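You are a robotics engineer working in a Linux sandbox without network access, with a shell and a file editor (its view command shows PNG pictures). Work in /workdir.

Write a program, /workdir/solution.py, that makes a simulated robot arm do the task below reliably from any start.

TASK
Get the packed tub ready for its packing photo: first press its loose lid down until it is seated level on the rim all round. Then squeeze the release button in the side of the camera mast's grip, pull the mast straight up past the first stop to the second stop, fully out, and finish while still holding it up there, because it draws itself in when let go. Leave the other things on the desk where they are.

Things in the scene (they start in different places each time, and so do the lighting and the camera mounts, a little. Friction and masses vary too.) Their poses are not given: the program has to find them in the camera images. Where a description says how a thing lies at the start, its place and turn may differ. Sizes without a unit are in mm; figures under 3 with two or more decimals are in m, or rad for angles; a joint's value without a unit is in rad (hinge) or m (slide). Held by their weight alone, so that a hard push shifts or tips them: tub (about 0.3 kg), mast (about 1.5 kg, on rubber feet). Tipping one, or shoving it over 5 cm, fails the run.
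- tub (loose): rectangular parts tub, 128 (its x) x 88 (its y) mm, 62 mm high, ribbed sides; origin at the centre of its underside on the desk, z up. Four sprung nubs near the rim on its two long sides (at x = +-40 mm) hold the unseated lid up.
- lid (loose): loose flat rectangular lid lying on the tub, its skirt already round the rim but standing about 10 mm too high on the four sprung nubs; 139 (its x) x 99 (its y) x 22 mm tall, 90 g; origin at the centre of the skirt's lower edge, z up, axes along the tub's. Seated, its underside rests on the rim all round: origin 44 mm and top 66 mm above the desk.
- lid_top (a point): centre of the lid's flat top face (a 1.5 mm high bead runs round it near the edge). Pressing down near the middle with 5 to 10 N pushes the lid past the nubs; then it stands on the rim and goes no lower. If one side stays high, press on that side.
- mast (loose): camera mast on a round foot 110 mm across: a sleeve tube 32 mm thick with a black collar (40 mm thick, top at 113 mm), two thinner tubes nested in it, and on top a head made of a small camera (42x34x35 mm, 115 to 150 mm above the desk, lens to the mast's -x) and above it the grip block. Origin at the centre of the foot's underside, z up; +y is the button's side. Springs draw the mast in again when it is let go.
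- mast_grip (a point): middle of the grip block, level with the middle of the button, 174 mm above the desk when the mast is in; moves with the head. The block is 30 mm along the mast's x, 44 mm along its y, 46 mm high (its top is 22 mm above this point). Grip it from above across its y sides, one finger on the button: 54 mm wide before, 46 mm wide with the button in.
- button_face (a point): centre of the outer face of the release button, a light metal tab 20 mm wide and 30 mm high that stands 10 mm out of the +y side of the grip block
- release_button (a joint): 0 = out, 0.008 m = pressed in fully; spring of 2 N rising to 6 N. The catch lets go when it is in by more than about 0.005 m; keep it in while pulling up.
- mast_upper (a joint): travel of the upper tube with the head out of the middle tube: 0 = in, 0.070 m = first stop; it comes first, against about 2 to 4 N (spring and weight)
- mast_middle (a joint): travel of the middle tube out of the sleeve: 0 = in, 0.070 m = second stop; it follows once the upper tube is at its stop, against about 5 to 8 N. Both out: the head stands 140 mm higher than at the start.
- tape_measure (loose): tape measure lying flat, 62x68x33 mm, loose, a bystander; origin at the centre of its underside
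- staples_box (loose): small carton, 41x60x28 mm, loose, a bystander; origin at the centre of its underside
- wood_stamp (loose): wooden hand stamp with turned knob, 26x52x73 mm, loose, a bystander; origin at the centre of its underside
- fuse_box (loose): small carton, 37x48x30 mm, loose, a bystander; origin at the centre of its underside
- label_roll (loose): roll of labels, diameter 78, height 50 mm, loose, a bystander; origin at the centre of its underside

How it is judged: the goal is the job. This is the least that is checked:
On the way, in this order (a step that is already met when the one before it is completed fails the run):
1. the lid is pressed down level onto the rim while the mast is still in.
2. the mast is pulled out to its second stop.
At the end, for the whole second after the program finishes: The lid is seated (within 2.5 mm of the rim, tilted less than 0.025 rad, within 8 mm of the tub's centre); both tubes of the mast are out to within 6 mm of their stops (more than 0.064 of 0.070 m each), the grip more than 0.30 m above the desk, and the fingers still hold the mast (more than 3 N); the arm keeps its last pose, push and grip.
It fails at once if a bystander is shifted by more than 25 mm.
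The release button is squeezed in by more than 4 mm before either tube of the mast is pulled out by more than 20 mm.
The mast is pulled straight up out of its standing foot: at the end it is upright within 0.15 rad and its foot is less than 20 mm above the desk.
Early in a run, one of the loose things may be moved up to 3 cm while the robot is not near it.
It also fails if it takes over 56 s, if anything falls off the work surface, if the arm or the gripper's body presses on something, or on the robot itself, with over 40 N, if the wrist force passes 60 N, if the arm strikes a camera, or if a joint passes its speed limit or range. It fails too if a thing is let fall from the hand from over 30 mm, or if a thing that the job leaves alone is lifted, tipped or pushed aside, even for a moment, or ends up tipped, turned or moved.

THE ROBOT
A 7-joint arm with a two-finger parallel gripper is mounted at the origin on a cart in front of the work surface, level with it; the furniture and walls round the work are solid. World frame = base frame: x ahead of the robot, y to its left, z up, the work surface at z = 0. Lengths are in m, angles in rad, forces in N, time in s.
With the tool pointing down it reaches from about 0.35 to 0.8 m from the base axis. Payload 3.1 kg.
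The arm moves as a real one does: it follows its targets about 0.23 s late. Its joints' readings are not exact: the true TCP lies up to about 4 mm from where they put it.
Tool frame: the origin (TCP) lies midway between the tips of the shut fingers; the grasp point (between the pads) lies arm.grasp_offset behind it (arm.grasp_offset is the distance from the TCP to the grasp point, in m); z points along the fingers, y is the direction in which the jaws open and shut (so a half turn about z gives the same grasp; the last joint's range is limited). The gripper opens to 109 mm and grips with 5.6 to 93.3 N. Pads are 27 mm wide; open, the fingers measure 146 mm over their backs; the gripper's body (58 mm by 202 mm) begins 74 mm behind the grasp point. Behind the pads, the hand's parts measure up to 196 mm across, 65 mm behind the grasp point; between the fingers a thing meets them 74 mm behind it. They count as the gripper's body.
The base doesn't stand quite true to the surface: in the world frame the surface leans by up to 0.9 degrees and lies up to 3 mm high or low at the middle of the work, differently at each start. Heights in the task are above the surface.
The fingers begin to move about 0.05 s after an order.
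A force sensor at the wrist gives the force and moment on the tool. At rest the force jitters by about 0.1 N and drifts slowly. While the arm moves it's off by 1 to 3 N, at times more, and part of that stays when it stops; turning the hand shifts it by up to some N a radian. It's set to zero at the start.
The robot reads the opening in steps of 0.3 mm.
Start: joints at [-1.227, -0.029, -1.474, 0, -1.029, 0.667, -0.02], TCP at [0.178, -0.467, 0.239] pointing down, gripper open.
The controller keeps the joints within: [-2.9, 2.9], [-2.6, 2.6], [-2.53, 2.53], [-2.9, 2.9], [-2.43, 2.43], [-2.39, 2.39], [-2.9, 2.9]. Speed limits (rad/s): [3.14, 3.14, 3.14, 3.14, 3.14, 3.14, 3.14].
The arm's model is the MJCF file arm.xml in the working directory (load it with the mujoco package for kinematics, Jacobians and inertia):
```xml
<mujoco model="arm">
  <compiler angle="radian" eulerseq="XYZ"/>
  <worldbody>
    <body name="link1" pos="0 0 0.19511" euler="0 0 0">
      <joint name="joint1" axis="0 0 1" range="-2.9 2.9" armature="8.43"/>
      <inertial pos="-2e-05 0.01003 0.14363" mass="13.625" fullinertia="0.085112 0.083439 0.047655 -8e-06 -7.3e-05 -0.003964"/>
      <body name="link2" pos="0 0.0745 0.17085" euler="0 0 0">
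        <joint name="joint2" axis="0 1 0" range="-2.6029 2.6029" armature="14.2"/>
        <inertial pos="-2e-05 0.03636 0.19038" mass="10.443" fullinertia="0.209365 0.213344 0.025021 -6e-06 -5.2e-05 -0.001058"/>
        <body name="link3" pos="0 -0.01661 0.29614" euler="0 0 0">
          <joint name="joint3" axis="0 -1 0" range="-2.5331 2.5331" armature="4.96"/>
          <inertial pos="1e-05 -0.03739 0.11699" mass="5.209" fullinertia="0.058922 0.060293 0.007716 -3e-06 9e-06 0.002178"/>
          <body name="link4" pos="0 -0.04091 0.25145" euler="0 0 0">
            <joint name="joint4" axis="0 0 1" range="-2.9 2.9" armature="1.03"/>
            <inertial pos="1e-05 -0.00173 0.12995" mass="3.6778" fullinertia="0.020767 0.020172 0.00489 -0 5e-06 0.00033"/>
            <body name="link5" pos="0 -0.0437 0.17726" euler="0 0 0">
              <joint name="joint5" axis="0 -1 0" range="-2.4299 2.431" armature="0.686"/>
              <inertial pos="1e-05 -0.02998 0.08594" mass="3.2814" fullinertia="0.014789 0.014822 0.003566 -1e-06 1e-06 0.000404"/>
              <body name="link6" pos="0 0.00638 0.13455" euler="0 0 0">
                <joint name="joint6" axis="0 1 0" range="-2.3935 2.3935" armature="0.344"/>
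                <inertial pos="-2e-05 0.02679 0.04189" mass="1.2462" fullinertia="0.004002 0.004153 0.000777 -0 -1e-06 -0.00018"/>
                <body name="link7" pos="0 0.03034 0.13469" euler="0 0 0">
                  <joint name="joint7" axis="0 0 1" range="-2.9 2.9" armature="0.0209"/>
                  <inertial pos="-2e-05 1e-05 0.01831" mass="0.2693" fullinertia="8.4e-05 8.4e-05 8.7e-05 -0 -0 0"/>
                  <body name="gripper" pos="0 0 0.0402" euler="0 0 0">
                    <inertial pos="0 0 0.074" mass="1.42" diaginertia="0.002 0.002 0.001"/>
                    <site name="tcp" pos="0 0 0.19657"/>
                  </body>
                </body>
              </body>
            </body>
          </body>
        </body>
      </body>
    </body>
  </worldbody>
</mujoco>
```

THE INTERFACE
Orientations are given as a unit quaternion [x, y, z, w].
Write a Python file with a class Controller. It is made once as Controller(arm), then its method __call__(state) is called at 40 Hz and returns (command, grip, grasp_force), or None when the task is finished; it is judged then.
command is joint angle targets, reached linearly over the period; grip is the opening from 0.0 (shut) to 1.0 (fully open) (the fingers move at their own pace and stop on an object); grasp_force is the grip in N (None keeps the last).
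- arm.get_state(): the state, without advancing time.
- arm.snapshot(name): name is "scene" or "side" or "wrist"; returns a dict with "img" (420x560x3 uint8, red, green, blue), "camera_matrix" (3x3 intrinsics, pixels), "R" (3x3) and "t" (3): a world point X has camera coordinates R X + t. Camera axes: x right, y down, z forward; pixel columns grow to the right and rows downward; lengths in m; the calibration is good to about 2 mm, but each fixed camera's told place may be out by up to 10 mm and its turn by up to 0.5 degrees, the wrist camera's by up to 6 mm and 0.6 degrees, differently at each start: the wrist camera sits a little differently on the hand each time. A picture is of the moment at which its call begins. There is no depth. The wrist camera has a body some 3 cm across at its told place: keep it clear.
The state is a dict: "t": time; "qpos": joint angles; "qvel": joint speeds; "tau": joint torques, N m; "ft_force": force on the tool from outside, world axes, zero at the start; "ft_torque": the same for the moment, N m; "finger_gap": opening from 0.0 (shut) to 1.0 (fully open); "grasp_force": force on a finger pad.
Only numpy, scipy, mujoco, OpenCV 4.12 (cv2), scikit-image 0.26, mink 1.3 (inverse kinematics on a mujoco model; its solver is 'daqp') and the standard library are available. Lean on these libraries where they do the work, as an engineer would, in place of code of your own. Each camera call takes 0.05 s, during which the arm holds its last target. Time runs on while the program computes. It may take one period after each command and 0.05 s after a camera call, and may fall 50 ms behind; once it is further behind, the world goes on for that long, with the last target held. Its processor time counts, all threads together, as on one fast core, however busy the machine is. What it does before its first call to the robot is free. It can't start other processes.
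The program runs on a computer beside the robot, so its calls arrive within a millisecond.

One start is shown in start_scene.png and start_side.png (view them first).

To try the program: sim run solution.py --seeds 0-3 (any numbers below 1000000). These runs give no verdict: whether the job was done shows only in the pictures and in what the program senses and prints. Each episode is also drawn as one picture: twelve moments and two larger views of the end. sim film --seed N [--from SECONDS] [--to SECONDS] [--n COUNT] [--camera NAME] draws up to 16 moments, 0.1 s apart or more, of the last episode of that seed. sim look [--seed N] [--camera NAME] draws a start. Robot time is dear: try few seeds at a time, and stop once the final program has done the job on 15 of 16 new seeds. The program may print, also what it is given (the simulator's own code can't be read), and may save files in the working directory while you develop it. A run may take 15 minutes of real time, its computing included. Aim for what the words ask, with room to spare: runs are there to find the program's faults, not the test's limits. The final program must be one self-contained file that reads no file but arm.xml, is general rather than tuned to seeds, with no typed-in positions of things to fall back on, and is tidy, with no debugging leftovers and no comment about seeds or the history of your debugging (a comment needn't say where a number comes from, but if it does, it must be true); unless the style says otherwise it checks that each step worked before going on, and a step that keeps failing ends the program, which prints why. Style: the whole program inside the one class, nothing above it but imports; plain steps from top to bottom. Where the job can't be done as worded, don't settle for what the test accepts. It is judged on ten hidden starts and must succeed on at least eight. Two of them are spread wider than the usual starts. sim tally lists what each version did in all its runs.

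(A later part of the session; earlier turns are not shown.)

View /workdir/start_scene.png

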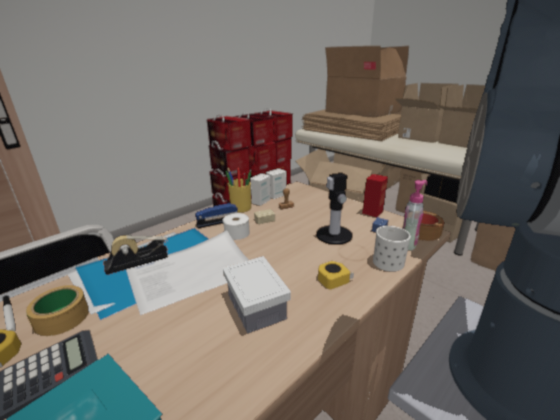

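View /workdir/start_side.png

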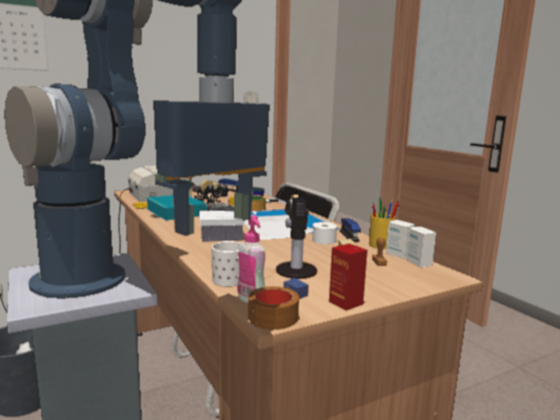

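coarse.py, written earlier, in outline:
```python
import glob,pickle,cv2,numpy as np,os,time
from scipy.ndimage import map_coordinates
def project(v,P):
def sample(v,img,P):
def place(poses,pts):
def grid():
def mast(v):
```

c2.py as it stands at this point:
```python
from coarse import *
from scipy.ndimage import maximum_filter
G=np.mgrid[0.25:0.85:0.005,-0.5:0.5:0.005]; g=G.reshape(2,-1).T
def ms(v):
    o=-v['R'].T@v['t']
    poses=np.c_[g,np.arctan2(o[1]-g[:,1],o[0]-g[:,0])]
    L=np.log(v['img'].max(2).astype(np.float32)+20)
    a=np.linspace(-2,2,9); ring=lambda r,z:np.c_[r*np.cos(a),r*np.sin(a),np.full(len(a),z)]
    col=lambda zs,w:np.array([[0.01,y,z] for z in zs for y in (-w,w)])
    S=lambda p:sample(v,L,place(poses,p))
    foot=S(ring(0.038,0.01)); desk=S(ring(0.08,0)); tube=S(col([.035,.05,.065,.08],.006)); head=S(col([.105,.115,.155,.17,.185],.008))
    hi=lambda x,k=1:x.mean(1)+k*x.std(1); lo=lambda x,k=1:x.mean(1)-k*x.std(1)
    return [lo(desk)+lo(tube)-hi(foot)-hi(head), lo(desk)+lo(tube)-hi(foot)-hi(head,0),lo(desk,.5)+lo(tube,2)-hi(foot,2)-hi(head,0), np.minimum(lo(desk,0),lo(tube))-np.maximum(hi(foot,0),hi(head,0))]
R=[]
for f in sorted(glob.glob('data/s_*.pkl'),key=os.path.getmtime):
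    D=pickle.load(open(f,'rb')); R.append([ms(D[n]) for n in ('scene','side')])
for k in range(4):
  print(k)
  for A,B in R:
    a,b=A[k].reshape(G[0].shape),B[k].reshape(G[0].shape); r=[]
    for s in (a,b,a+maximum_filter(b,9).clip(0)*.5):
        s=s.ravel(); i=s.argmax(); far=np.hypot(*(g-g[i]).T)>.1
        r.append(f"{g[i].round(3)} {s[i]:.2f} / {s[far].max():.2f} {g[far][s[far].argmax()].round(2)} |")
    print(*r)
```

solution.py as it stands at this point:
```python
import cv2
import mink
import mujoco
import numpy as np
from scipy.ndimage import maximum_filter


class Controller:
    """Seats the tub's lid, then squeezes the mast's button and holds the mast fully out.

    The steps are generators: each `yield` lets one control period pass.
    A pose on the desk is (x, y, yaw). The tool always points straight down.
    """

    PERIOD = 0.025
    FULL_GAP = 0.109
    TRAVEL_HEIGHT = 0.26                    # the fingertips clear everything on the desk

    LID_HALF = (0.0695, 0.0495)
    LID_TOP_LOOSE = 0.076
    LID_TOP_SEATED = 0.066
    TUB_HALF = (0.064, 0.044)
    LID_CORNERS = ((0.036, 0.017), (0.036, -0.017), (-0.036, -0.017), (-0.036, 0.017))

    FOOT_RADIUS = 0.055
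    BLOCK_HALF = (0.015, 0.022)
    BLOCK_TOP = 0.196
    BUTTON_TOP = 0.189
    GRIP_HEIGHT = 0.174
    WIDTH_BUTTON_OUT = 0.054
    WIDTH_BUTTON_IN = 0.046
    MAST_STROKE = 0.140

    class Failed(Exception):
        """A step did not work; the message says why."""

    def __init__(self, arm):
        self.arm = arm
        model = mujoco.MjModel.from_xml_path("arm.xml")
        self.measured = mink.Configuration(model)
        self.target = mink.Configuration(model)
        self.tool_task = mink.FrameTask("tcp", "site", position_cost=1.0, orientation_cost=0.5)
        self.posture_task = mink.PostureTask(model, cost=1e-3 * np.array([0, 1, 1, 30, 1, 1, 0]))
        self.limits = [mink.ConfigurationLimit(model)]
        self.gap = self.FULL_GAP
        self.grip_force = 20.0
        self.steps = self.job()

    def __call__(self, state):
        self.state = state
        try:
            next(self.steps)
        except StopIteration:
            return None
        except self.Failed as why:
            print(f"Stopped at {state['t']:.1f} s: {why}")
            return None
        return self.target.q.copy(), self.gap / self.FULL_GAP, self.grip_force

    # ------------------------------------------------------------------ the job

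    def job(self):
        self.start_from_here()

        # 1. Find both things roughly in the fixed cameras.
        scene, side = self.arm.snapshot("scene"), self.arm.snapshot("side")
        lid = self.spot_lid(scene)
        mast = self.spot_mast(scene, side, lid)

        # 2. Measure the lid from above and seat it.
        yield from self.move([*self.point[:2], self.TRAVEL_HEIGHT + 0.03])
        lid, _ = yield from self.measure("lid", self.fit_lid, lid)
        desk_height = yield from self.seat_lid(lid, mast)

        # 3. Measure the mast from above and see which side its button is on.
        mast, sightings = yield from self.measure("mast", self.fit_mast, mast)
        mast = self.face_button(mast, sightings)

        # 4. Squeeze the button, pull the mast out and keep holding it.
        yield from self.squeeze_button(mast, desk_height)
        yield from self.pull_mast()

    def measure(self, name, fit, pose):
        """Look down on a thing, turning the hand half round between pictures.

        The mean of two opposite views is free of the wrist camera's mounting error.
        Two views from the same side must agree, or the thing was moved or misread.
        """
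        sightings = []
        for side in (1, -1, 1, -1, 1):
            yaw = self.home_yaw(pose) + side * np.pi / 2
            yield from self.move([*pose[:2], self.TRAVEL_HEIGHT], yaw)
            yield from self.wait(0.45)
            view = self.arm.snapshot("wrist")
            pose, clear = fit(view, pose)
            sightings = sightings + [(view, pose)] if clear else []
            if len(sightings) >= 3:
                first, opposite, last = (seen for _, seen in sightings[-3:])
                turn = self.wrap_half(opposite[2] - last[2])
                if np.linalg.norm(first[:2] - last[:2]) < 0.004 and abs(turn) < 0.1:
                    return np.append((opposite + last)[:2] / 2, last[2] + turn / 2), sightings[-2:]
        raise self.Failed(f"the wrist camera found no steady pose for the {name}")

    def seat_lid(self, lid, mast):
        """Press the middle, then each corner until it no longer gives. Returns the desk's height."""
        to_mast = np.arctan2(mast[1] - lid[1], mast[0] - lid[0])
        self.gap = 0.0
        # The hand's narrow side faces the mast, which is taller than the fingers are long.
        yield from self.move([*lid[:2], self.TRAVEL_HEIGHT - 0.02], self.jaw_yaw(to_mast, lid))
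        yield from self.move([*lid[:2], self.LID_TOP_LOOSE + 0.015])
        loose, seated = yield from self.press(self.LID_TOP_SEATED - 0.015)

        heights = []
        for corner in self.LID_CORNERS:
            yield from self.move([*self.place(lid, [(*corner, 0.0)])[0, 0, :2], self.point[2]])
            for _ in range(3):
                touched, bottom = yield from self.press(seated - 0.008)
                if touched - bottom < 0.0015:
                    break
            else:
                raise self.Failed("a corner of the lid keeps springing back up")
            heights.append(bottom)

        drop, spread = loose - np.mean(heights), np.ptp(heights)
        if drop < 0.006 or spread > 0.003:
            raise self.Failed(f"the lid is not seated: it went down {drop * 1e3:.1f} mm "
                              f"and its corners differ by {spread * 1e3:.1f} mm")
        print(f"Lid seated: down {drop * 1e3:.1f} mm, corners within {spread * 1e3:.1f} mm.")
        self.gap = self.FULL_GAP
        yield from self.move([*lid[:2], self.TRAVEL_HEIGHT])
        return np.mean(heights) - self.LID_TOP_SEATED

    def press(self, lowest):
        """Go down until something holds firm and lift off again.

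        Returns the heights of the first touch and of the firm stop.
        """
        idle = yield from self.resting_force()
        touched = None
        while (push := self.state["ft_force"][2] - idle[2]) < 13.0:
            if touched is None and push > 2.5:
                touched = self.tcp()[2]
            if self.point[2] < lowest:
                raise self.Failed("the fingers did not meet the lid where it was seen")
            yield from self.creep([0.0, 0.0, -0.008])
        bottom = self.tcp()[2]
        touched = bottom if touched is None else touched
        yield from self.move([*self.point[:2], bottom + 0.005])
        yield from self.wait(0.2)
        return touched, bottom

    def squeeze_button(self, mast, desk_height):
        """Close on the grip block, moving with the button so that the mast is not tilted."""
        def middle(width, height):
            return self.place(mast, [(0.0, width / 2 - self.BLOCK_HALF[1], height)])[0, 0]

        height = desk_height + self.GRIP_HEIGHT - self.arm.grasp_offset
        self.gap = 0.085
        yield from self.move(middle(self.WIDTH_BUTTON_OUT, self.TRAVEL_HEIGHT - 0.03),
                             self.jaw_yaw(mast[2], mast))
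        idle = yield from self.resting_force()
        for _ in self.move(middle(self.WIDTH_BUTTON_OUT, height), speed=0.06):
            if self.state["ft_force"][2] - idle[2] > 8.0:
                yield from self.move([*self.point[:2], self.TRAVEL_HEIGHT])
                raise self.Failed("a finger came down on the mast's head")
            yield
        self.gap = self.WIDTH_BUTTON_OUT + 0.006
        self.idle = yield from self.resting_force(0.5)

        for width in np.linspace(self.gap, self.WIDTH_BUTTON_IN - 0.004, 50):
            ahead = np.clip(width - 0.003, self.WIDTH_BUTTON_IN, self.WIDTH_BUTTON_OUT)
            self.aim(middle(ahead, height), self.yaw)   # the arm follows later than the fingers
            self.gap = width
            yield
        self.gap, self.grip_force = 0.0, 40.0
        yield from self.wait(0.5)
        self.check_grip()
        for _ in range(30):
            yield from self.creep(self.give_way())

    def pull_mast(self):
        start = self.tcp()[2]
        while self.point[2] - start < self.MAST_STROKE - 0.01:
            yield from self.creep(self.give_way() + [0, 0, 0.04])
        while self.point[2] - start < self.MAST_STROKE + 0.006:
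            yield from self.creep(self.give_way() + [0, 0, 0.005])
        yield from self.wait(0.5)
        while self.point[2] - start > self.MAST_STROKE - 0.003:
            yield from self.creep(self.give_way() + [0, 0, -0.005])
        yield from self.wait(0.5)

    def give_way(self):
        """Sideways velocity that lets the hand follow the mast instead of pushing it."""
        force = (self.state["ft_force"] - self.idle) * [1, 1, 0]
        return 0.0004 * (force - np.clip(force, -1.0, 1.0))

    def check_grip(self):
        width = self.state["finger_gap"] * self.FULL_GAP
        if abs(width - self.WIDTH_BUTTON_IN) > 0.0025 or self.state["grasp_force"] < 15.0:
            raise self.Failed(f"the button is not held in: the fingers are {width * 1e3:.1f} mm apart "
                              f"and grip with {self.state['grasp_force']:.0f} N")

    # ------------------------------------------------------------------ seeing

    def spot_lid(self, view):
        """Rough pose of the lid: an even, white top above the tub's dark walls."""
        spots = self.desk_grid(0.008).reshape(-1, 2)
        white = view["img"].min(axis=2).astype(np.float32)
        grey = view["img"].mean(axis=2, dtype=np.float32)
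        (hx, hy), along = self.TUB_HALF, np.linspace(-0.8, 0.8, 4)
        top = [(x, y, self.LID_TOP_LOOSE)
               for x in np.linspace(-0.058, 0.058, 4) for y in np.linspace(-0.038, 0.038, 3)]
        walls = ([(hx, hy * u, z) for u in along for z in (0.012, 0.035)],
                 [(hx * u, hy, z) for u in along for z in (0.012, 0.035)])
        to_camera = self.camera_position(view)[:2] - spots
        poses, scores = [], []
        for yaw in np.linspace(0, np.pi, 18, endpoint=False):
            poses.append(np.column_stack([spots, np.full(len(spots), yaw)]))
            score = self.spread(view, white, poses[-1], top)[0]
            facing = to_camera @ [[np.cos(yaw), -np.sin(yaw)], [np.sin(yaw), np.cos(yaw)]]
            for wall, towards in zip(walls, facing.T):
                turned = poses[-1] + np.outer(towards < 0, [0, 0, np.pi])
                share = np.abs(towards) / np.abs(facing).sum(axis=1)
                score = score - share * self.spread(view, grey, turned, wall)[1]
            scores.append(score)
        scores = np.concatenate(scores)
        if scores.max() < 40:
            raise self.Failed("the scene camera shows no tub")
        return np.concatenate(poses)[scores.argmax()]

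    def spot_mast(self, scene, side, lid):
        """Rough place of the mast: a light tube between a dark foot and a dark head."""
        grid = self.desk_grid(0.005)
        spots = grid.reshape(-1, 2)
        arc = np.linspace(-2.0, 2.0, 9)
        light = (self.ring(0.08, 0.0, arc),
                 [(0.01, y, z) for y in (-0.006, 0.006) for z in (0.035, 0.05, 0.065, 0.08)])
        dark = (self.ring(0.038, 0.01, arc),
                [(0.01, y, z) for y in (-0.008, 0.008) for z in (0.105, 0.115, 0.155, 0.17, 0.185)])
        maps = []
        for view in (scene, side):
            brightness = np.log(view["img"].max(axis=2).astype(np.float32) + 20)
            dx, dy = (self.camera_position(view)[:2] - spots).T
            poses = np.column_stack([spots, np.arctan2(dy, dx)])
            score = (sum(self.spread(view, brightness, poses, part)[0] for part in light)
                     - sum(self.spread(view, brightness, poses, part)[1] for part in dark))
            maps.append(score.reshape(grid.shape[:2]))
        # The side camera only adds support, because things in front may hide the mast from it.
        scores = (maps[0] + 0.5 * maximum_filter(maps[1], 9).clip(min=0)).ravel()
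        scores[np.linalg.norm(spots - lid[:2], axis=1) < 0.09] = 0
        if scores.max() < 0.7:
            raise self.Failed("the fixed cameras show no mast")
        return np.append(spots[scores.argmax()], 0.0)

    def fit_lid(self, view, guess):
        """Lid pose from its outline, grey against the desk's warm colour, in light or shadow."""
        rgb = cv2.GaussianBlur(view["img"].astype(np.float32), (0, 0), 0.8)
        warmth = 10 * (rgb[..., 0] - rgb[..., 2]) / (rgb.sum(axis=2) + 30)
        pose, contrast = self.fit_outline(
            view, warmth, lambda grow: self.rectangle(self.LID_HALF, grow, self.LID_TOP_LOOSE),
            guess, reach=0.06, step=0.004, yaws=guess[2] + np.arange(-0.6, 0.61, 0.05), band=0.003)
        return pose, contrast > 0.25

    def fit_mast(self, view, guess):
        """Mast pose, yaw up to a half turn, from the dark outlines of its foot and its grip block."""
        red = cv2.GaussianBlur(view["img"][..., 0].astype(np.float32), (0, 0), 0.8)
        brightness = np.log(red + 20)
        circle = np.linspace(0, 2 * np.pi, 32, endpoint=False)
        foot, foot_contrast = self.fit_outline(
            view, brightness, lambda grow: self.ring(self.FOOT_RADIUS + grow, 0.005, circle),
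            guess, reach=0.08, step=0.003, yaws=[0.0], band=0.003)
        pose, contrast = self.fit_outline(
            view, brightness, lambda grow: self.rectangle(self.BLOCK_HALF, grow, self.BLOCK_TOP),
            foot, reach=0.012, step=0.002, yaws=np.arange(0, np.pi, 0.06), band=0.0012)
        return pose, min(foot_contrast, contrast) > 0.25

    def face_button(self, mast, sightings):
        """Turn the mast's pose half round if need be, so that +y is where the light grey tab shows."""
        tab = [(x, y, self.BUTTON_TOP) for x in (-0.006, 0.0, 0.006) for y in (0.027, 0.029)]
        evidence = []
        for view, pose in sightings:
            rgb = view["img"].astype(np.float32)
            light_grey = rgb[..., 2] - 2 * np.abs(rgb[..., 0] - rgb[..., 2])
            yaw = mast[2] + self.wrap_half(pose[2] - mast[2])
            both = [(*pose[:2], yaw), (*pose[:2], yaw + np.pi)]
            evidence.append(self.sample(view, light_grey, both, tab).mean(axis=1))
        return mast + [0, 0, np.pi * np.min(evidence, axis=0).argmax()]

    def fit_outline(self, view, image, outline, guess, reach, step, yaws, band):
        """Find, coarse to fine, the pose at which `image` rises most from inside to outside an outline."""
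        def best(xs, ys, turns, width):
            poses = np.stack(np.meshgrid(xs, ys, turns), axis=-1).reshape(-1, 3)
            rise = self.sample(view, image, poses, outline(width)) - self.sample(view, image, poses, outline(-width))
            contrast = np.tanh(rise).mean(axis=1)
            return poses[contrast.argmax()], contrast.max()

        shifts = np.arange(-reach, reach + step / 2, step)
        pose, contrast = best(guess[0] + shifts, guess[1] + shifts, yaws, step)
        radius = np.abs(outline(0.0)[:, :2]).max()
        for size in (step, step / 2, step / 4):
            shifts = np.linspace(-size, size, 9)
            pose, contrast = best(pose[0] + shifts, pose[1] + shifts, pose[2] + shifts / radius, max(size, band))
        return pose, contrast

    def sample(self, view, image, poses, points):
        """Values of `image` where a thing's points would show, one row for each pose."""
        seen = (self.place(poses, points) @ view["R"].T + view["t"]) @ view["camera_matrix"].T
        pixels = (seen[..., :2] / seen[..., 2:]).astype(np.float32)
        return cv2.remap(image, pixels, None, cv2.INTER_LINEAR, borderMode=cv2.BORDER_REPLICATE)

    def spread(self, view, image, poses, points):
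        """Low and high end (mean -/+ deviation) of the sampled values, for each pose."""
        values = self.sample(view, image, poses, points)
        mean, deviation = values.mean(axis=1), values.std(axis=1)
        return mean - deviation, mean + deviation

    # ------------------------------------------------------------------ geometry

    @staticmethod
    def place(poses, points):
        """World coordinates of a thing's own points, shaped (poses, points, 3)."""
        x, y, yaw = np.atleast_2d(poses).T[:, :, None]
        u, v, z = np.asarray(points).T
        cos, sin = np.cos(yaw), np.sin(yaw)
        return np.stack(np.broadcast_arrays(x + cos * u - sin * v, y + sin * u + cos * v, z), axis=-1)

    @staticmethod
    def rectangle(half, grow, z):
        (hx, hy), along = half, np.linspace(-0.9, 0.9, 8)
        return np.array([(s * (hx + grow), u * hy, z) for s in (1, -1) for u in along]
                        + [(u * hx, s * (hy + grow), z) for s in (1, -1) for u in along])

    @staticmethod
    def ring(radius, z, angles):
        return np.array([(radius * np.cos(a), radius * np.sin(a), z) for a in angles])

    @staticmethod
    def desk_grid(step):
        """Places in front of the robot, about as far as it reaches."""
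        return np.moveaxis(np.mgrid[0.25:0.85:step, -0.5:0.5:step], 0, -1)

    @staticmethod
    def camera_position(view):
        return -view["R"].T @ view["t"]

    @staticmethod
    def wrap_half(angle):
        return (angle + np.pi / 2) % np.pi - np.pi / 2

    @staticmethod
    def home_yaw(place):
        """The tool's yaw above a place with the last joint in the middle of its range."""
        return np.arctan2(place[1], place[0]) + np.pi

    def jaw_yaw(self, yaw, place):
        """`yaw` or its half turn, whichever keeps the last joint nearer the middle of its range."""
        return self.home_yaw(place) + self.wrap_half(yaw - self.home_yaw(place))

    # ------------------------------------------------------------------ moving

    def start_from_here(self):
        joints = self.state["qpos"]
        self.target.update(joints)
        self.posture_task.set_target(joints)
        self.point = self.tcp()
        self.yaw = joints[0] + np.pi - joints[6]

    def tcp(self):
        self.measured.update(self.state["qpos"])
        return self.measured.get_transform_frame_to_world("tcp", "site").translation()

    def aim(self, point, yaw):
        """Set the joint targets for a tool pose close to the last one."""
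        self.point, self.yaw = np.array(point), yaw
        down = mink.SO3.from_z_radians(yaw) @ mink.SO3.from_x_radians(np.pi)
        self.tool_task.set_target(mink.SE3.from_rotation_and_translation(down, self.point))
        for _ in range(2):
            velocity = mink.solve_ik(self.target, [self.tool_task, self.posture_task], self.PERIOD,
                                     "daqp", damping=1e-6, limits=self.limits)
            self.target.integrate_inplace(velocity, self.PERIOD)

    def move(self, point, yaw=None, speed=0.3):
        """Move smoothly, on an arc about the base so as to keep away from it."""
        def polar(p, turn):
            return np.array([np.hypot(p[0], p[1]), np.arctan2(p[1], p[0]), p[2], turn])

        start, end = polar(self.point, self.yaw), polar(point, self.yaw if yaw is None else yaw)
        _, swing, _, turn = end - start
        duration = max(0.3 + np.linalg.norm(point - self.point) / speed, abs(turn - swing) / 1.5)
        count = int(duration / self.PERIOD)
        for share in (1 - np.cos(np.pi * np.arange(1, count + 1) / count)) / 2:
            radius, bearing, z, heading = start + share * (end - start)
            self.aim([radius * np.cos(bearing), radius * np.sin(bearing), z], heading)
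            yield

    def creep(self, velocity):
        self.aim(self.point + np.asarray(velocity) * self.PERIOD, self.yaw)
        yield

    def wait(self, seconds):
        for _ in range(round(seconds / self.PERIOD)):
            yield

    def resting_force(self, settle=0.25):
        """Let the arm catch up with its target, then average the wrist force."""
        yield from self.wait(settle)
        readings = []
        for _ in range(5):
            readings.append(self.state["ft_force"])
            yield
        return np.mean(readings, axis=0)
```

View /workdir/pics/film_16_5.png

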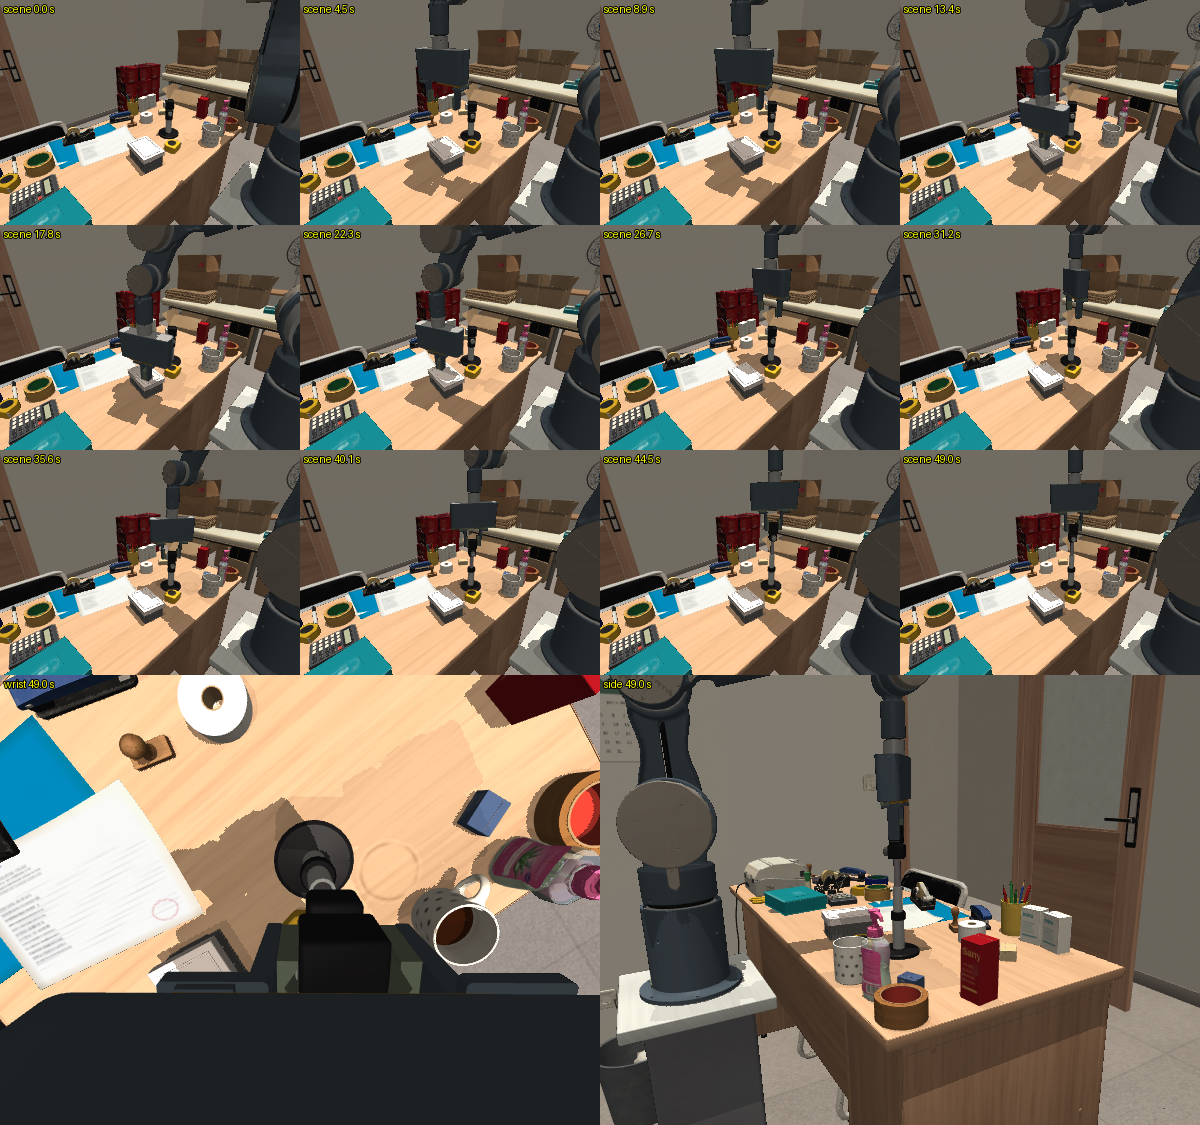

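```bash
cd /workdir; python - <<'E'
s=open('solution.py').read()
a=s.index('    def squeeze_button'); b=s.index('    # ------------------------------------------------------------------ seeing')
s=s[:a]+'''    def straddle_grip(self, mast, desk_height):
        """Lower the open fingers to either side of the grip block, level with the button."""
        self.gap = 0.085
        middle = self.grip_middle(mast, self.WIDTH_BUTTON_OUT)
        yield from self.move([*middle, self.TRAVEL_HEIGHT - 0.03], self.jaw_yaw(mast[2], mast))
        idle = yield from self.resting_force()
        for _ in self.move([*middle, desk_height + self.GRIP_HEIGHT - self.arm.grasp_offset], speed=0.06):
            if self.state["ft_force"][2] - idle[2] > 8.0:
                yield from self.move([*middle, self.TRAVEL_HEIGHT])
                raise self.Failed("a finger came down on the mast's head")
            yield

    def squeeze_button(self, mast):
        """Close on the block, moving with the button so as not to tilt the mast.

        Returns the wrist force of the empty hand.
        """
        for _ in range(2):
            self.gap = self.WIDTH_BUTTON_OUT + 0.006
            yield from self.move([*self.grip_middle(mast, self.WIDTH_BUTTON_OUT), self.point[2]])
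            idle = yield from self.resting_force()
            for width in np.linspace(self.gap, self.WIDTH_BUTTON_IN - 0.004, 50):
                # The arm follows its orders later than the fingers do, so it is sent ahead.
                ahead = np.clip(width - 0.003, self.WIDTH_BUTTON_IN, self.WIDTH_BUTTON_OUT)
                self.aim([*self.grip_middle(mast, ahead), self.point[2]], self.yaw)
                self.gap = width
                yield
            self.gap = 0.0
            yield from self.wait(0.5)
            if self.holds_button():
                return idle
        raise self.Failed(f"the button would not go in: the fingers stopped "
                          f"{self.state['finger_gap'] * self.FULL_GAP * 1e3:.1f} mm apart")

    def pull_mast(self, idle):
        """Pull up until the second stop is felt, and stay there with the foot still standing."""
        def rise(speed):
            sideways = (self.state["ft_force"] - idle)[:2]
            give_way = 0.0004 * (sideways - np.clip(sideways, -1.0, 1.0))
            yield from self.creep([*give_way, speed])

        start = self.tcp()
        while self.point[2] - start[2] < self.MAST_STROKE - 0.005:
            if self.point[2] - start[2] < 0.04 and idle[2] - self.state["ft_force"][2] > 11.0:
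                yield from self.move(start)
                raise self.Failed("the catch did not let go: the whole mast was coming up")
            yield from rise(0.04)

        sliding = yield from self.resting_force(0.4)
        while sliding[2] - self.state["ft_force"][2] < 2.0 or self.tcp()[2] - start[2] < self.MAST_STROKE - 0.002:
            if self.point[2] - start[2] > self.MAST_STROKE + 0.008:
                raise self.Failed("the mast's second stop was not felt")
            yield from rise(0.003)
        self.aim([*self.point[:2], self.tcp()[2]], self.yaw)

        holding = yield from self.resting_force(1.0)
        pull, stroke = idle[2] - holding[2], self.tcp()[2] - start[2]
        if not self.holds_button() or pull < 3.0:
            raise self.Failed("the mast slipped out of the fingers")
        print(f"Mast out by {stroke * 1e3:.1f} mm, held at its second stop with {pull:.1f} N.")

    def grip_middle(self, mast, width):
        """Midway between the block's plain side and the button's face, when they are `width` apart."""
        return self.place(mast, [(0.0, width / 2 - self.BLOCK_HALF[1], 0.0)])[0, 0, :2]

    def holds_button(self):
        """Under a firm grip the opening reads a little less than the width of what is held."""
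        excess = self.state["finger_gap"] * self.FULL_GAP - self.WIDTH_BUTTON_IN
        return -0.006 < excess < 0.001 and self.state["grasp_force"] > self.GRIP_FORCE / 2

'''+s[b:]
s=s.replace('''        yield from self.squeeze_button(mast, desk_height)
        yield from self.pull_mast()
''','''        yield from self.straddle_grip(mast, desk_height)
        idle = yield from self.squeeze_button(mast)
        yield from self.pull_mast(idle)
''')
s=s.replace("        self.grip_force = 20.0\n","").replace("self.grip_force","self.GRIP_FORCE").replace("    FULL_GAP = 0.109\n","    FULL_GAP = 0.109\n    GRIP_FORCE = 40.0\n")
s=s.replace("self.LID_TOP_LOOSE + 0.015","self.LID_TOP_LOOSE + 0.017")
open('solution.py','w').write(s)
E
cat > rep.py <<'E'
import pickle,numpy as np,sys,glob,os,cv2
from coarse import project,place
np.set_printoptions(precision=1,suppress=True,linewidth=170)
n=int(sys.argv[1]); rows=[]
for f in sorted(glob.glob('data/r_*.pkl'),key=os.path.getmtime)[-n:]:
    log,vs,info=pickle.load(open(f,'rb'))
    print(f, 'fits',[round(float(v[2]),2) for v in vs], 'yaws',[round(float(v[1][2]),3) for v in vs if v[3][0,2]>.1])
    for ph in ('sq','pull'):
        L=[l for l in log if l[1]==ph]
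        if L:
            F=np.array([l[4] for l in L]); T=np.array([l[7] for l in L]); print('  ',ph,'maxlat %.1f'%np.hypot(F[:,0],F[:,1]).max(),'Fz',F[:,2].min().round(1),F[:,2].max().round(1),'end',F[-1],'Tz %.2f'%np.abs(T[:,2]).max(),'gap %.1f'%L[-1][5],'over %.1f'%(1e3*(max(l[3][2] for l in L)-L[-1][3][2])))
    ims=[]
    sel=[v for v in vs if .05<v[3][0,2]<.1][-2:]+[v for v in vs if v[3][0,2]>.1][-2:]
    for v,p,c,o in sel:
        im=cv2.resize(v['img'][...,::-1],None,fx=1.5,fy=1.5)
        for q in project(v,place(p[None],o)[0]): cv2.circle(im,tuple((q*1.5+.25).round().astype(int)),1,(0,255,0),-1)
        if o[0,2]>.1 and 'mast' in info:
            q=project(v,place(np.array([[*p[:2],info['mast'][2]]]),np.array([[0,.027,.189]]))[0])[0]; cv2.circle(im,tuple((q*1.5).astype(int)),3,(0,0,255),-1)
        ims.append(im[160:460,310:570])
    while len(ims)<4: ims.append(np.zeros((300,260,3),np.uint8))
    ims+=[info['scene']['img'][70:370,150:450,::-1],info['end']['scene']['img'][70:370,150:450,::-1],info['end']['side']['img'][40:340,190:450,::-1]]
    rows.append(np.hstack(ims))
cv2.imwrite('m0.png',np.vstack(rows))
E
cat solution.py tail.txt > dev.py; sim run dev.py --seeds 6-9; python rep.py 4
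```

View /workdir/m0.png

```text
seed 6: ran (47.85 s, 0.4 s of it while the program computed)
  peaks (forces smoothed over 0.04 s; joint_speed as a share of its limit): {'wrist_N': 19.93, 'joint_speed': 0.74}
  printed:
    coarse [0.458 0.228 2.967] [ 0.68  -0.125  0.   ]
    Lid seated: down 9.4 mm, corners within 1.0 mm.
    mast [ 0.7032 -0.1344  0.613 ] press [[77.8, 68.4], [69.0, 68.9], [69.0, 68.9], [68.0, 67.9], [68.0, 67.9]]
    Mast out by 139.8 mm, held at its second stop with 8.0 N.
    tag 04f2c92a
seed 7: ran (47.88 s, 0.4 s of it while the program computed)
  peaks (forces smoothed over 0.04 s; joint_speed as a share of its limit): {'wrist_N': 21.49, 'joint_speed': 0.74}
  printed:
    coarse [0.41  0.164 2.793] [ 0.585 -0.07   0.   ]
    Lid seated: down 9.2 mm, corners within 0.5 mm.
    mast [ 0.5886 -0.0846  6.1302] press [[76.1, 66.9], [66.8, 66.7], [67.1, 67.0], [67.2, 67.1], [66.8, 66.8]]
    Mast out by 140.4 mm, held at its second stop with 9.0 N.
    tag 04a12433
seed 8: ran (48.13 s, 0.4 s of it while the program computed)
  peaks (forces smoothed over 0.04 s; joint_speed as a share of its limit): {'wrist_N': 19.73, 'joint_speed': 0.74}
  printed:
    coarse [0.378 0.332 0.175] [ 0.655 -0.25   0.   ]
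    Lid seated: down 9.4 mm, corners within 0.7 mm.
    mast [ 0.6662 -0.2451  5.6831] press [[73.9, 64.6], [64.3, 64.2], [64.3, 64.3], [65.0, 64.9], [64.9, 64.8]]
    Mast out by 140.3 mm, held at its second stop with 8.0 N.
    tag 04c542eb
seed 9: ran (46.3 s, 0.38 s of it while the program computed)
  peaks (forces smoothed over 0.04 s; joint_speed as a share of its limit): {'wrist_N': 19.78, 'joint_speed': 0.74}
  printed:
    coarse [0.49  0.156 0.175] [ 0.41  -0.055  0.   ]
    Lid seated: down 9.3 mm, corners within 1.2 mm.
    mast [ 0.4437 -0.0506  6.0361] press [[72.6, 63.3], [62.8, 62.7], [62.9, 62.9], [64.0, 63.9], [63.9, 63.8]]
    Mast out by 140.4 mm, held at its second stop with 10.1 N.
    tag 04f42db4
seed 6 drawn, picture: /workdir/pics/film_20_6.png
seed 7 drawn, picture: /workdir/pics/film_20_7.png
seed 8 drawn, picture: /workdir/pics/film_20_8.png
seed 9 drawn, picture: /workdir/pics/film_20_9.png
4 run
data/r_04f42db4.pkl fits [0.51, 0.55, 0.51, 0.48, 0.43, 0.46, 0.33, 0.49, 0.44] yaws [2.88, 2.9, 2.889]
   sq maxlat 2.4 Fz -0.9 4.0 end [-1.  -1.8  3.4] Tz 0.19 gap 43.8 over 4.7
   pull maxlat 3.5 Fz -11.9 3.6 end [  0.7   0.3 -10.3] Tz 0.20 gap 43.8 over 0.1
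data/r_04f2c92a.pkl fits [0.73, 0.74, 0.72, 0.66, 0.61, 0.68, 0.56, 0.66, 0.55] yaws [0.623, 0.6, 0.626]
   sq maxlat 1.8 Fz -3.7 1.5 end [-0.3  0.2 -3.4] Tz 0.14 gap 43.8 over 4.9
   pull maxlat 1.4 Fz -10.9 -3.3 end [ 0.4 -0.2 -8.2] Tz 0.12 gap 43.8 over 0.1
data/r_04c542eb.pkl fits [0.75, 0.66, 0.73, 0.63, 0.55, 0.66, 0.5, 0.64, 0.57] yaws [2.526, 2.552, 2.531]
   sq maxlat 1.4 Fz -0.5 3.5 end [-0.9 -0.7  1.3] Tz 0.17 gap 43.8 over 4.8
   pull maxlat 2.4 Fz -10.8 1.2 end [ 1.2  1.3 -8.5] Tz 0.14 gap 43.8 over 0.1
data/r_04a12433.pkl fits [0.75, 0.74, 0.75, 0.62, 0.61, 0.62, 0.5, 0.62, 0.56] yaws [3.011, 3.006, 2.972]
   sq maxlat 1.5 Fz -0.4 2.1 end [-0.4 -1.4  2.1] Tz 0.22 gap 43.8 over 4.7
   pull maxlat 3.1 Fz -10.9 2.3 end [-0.4 -0.7 -8.7] Tz 0.20 gap 43.8 over 0.1
```

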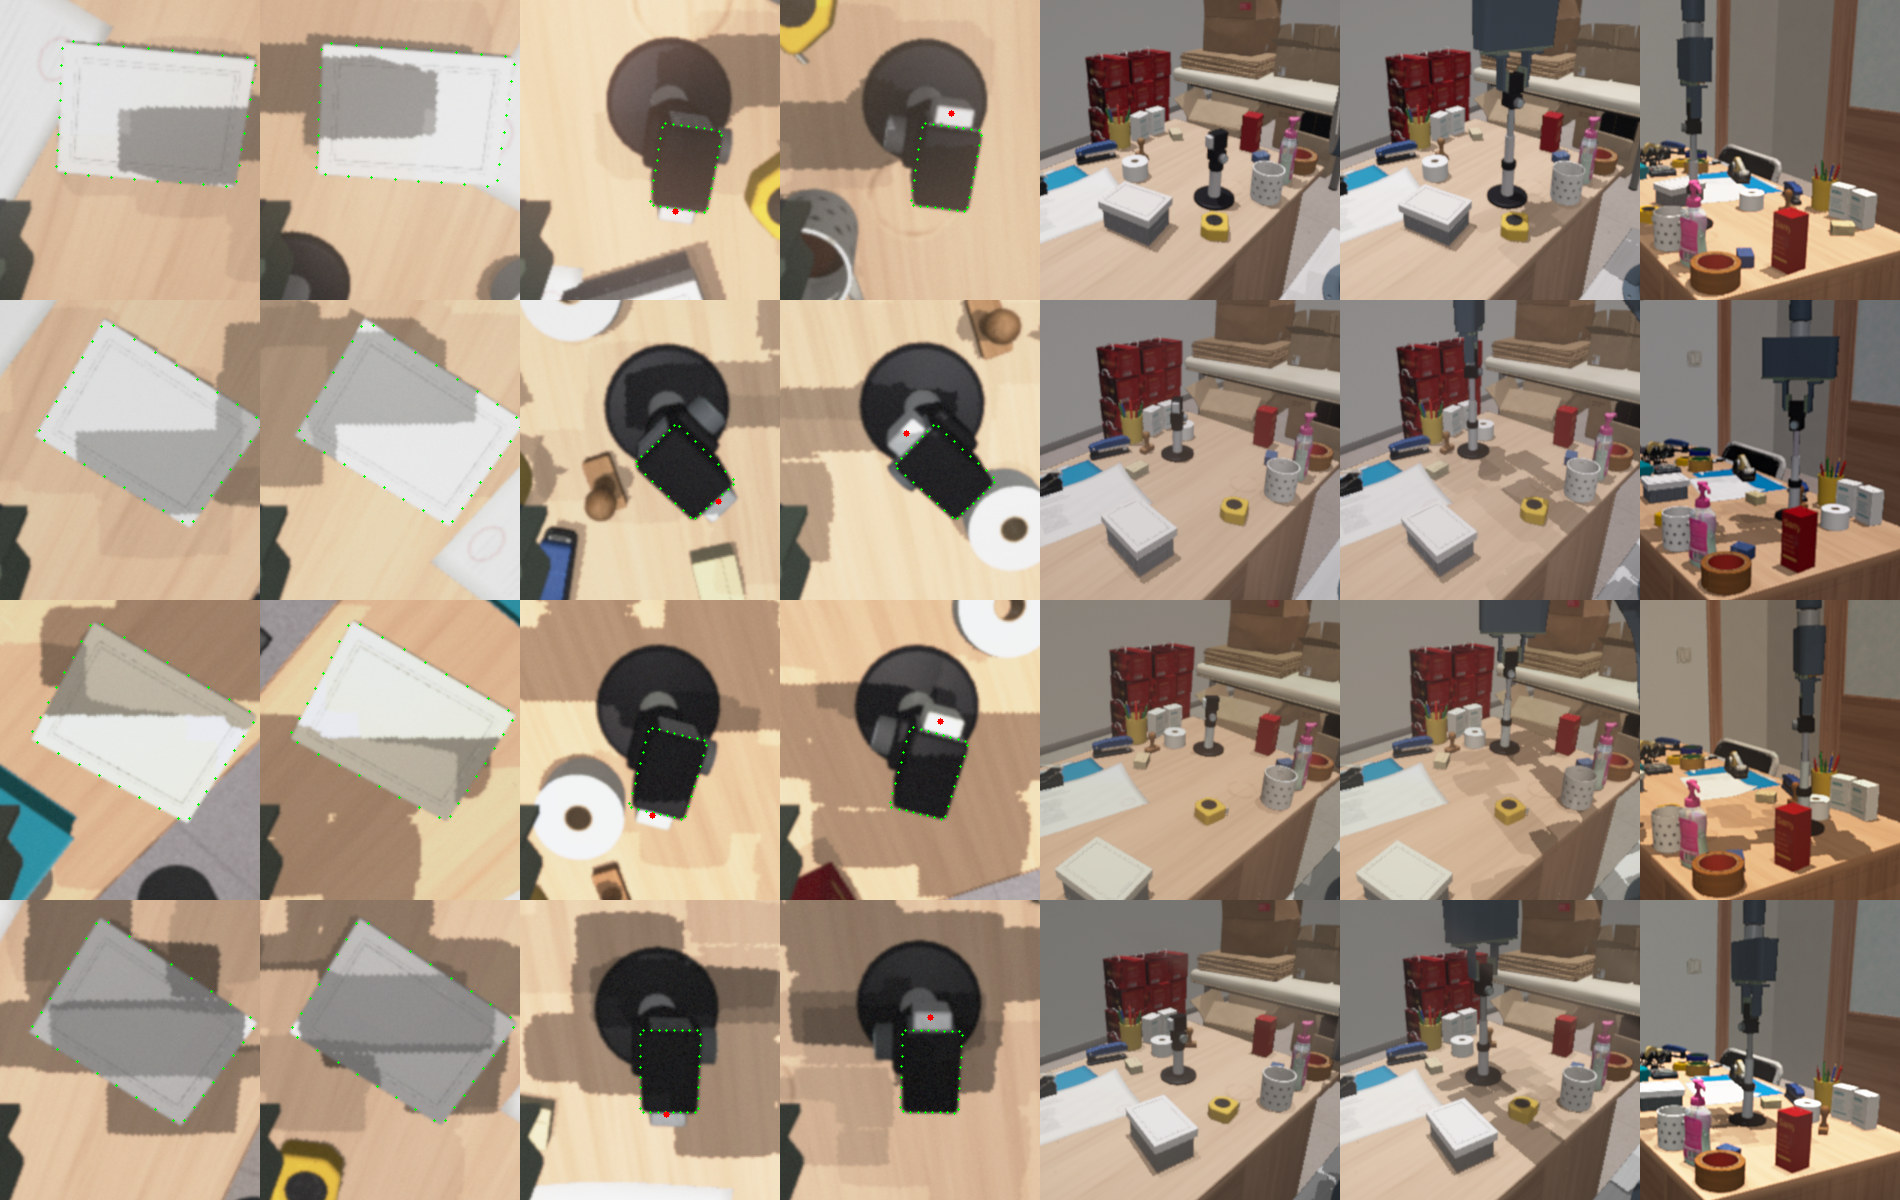

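```bash
cd /workdir; python - <<'E'
s=open('solution.py').read()
s=s.replace("brightness = np.log(red + 20)\n        circle","brightness = np.log(red - red.min() + 30)\n        circle")
s=s.replace("return pose, min(foot_contrast, contrast) > 0.25","return pose, min(foot_contrast, contrast) > 0.17").replace("return pose, contrast > 0.25","return pose, contrast > 0.2")
open('solution.py','w').write(s)
E
cat > st.py <<'E'
import pickle,glob,numpy as np
from solution import Controller
c=Controller(None); rng=np.random.default_rng(0)
orig=c.fit_outline; last=[]
def fo(*a,**k):
    r=orig(*a,**k); last.append(r[1]); return r
c.fit_outline=fo
for gain,haze in ((1,0),(.6,0),(.8,35),(1.25,0)):
  res={'lid':[],'mast':[]}
  for f in glob.glob('data/r_*.pkl'):
    log,vs,info=pickle.load(open(f,'rb'))
    for v,p,_,o in vs:
        if o[0,2]<.05: continue
        v=dict(v); v['img']=np.clip(v['img']*float(gain)+haze+rng.normal(0,2,v['img'].shape),0,255).astype(np.uint8)
        k='lid' if o[0,2]<.1 else 'mast'
        for _ in range(3):
            q,ok=(c.fit_lid if k=='lid' else c.fit_mast)(v,p+rng.uniform(-1,1,3)*[.05,.05,.4])
            res[k].append([np.hypot(*(q-p)[:2])*1e3,abs(c.wrap_half(q[2]-p[2])),last[-1],ok])
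  for k,r in res.items(): r=np.array(r); print(gain,haze,k,'maxerr',r[:,:2].max(0).round(3),'min contrast',r[:,2].min().round(2),r[:,3].mean())
  e=[]
  for f in glob.glob('data/s_*.pkl'):
    D=pickle.load(open(f,'rb')); l0=c.spot_lid(D['scene']); m0=c.spot_mast(D['scene'],D['side'],l0)
    for n in ('scene','side'): D[n]['img']=np.clip(D[n]['img']*float(gain)+haze,0,255).astype(np.uint8)
    try:
        l=c.spot_lid(D['scene']); m=c.spot_mast(D['scene'],D['side'],l); e.append(round(max(np.hypot(*(l-l0)[:2]),np.hypot(*(m-m0)[:2]))*1e3))
    except Exception as x: e.append(str(x))
  print('  coarse',e)
E
python st.py
```

```text
1 0 lid maxerr [0.416 0.01 ] min contrast 0.51 1.0
1 0 mast maxerr [0.362 0.017] min contrast 0.37 1.0
  coarse [0, 0, 0, 0, 0, 0, 0, 0, 0, 0, 0, 0]
0.6 0 lid maxerr [0.964 0.013] min contrast 0.5 1.0
0.6 0 mast maxerr [0.279 0.011] min contrast 0.33 1.0
  coarse [0, 0, 0, 5, 0, 0, 0, 0, 0, 0, 0, 0]
0.8 35 lid maxerr [0.51  0.015] min contrast 0.42 1.0
0.8 35 mast maxerr [0.211 0.011] min contrast 0.35 1.0
  coarse [0, 0, 5, 0, 0, 0, 0, 0, 0, 0, 0, 0]
1.25 0 lid maxerr [0.779 0.015] min contrast 0.46 1.0
1.25 0 mast maxerr [0.642 0.023] min contrast 0.36 1.0
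  coarse [0, 0, 0, 0, 0, 0, 0, 0, 0, 0, 7, 7]
```

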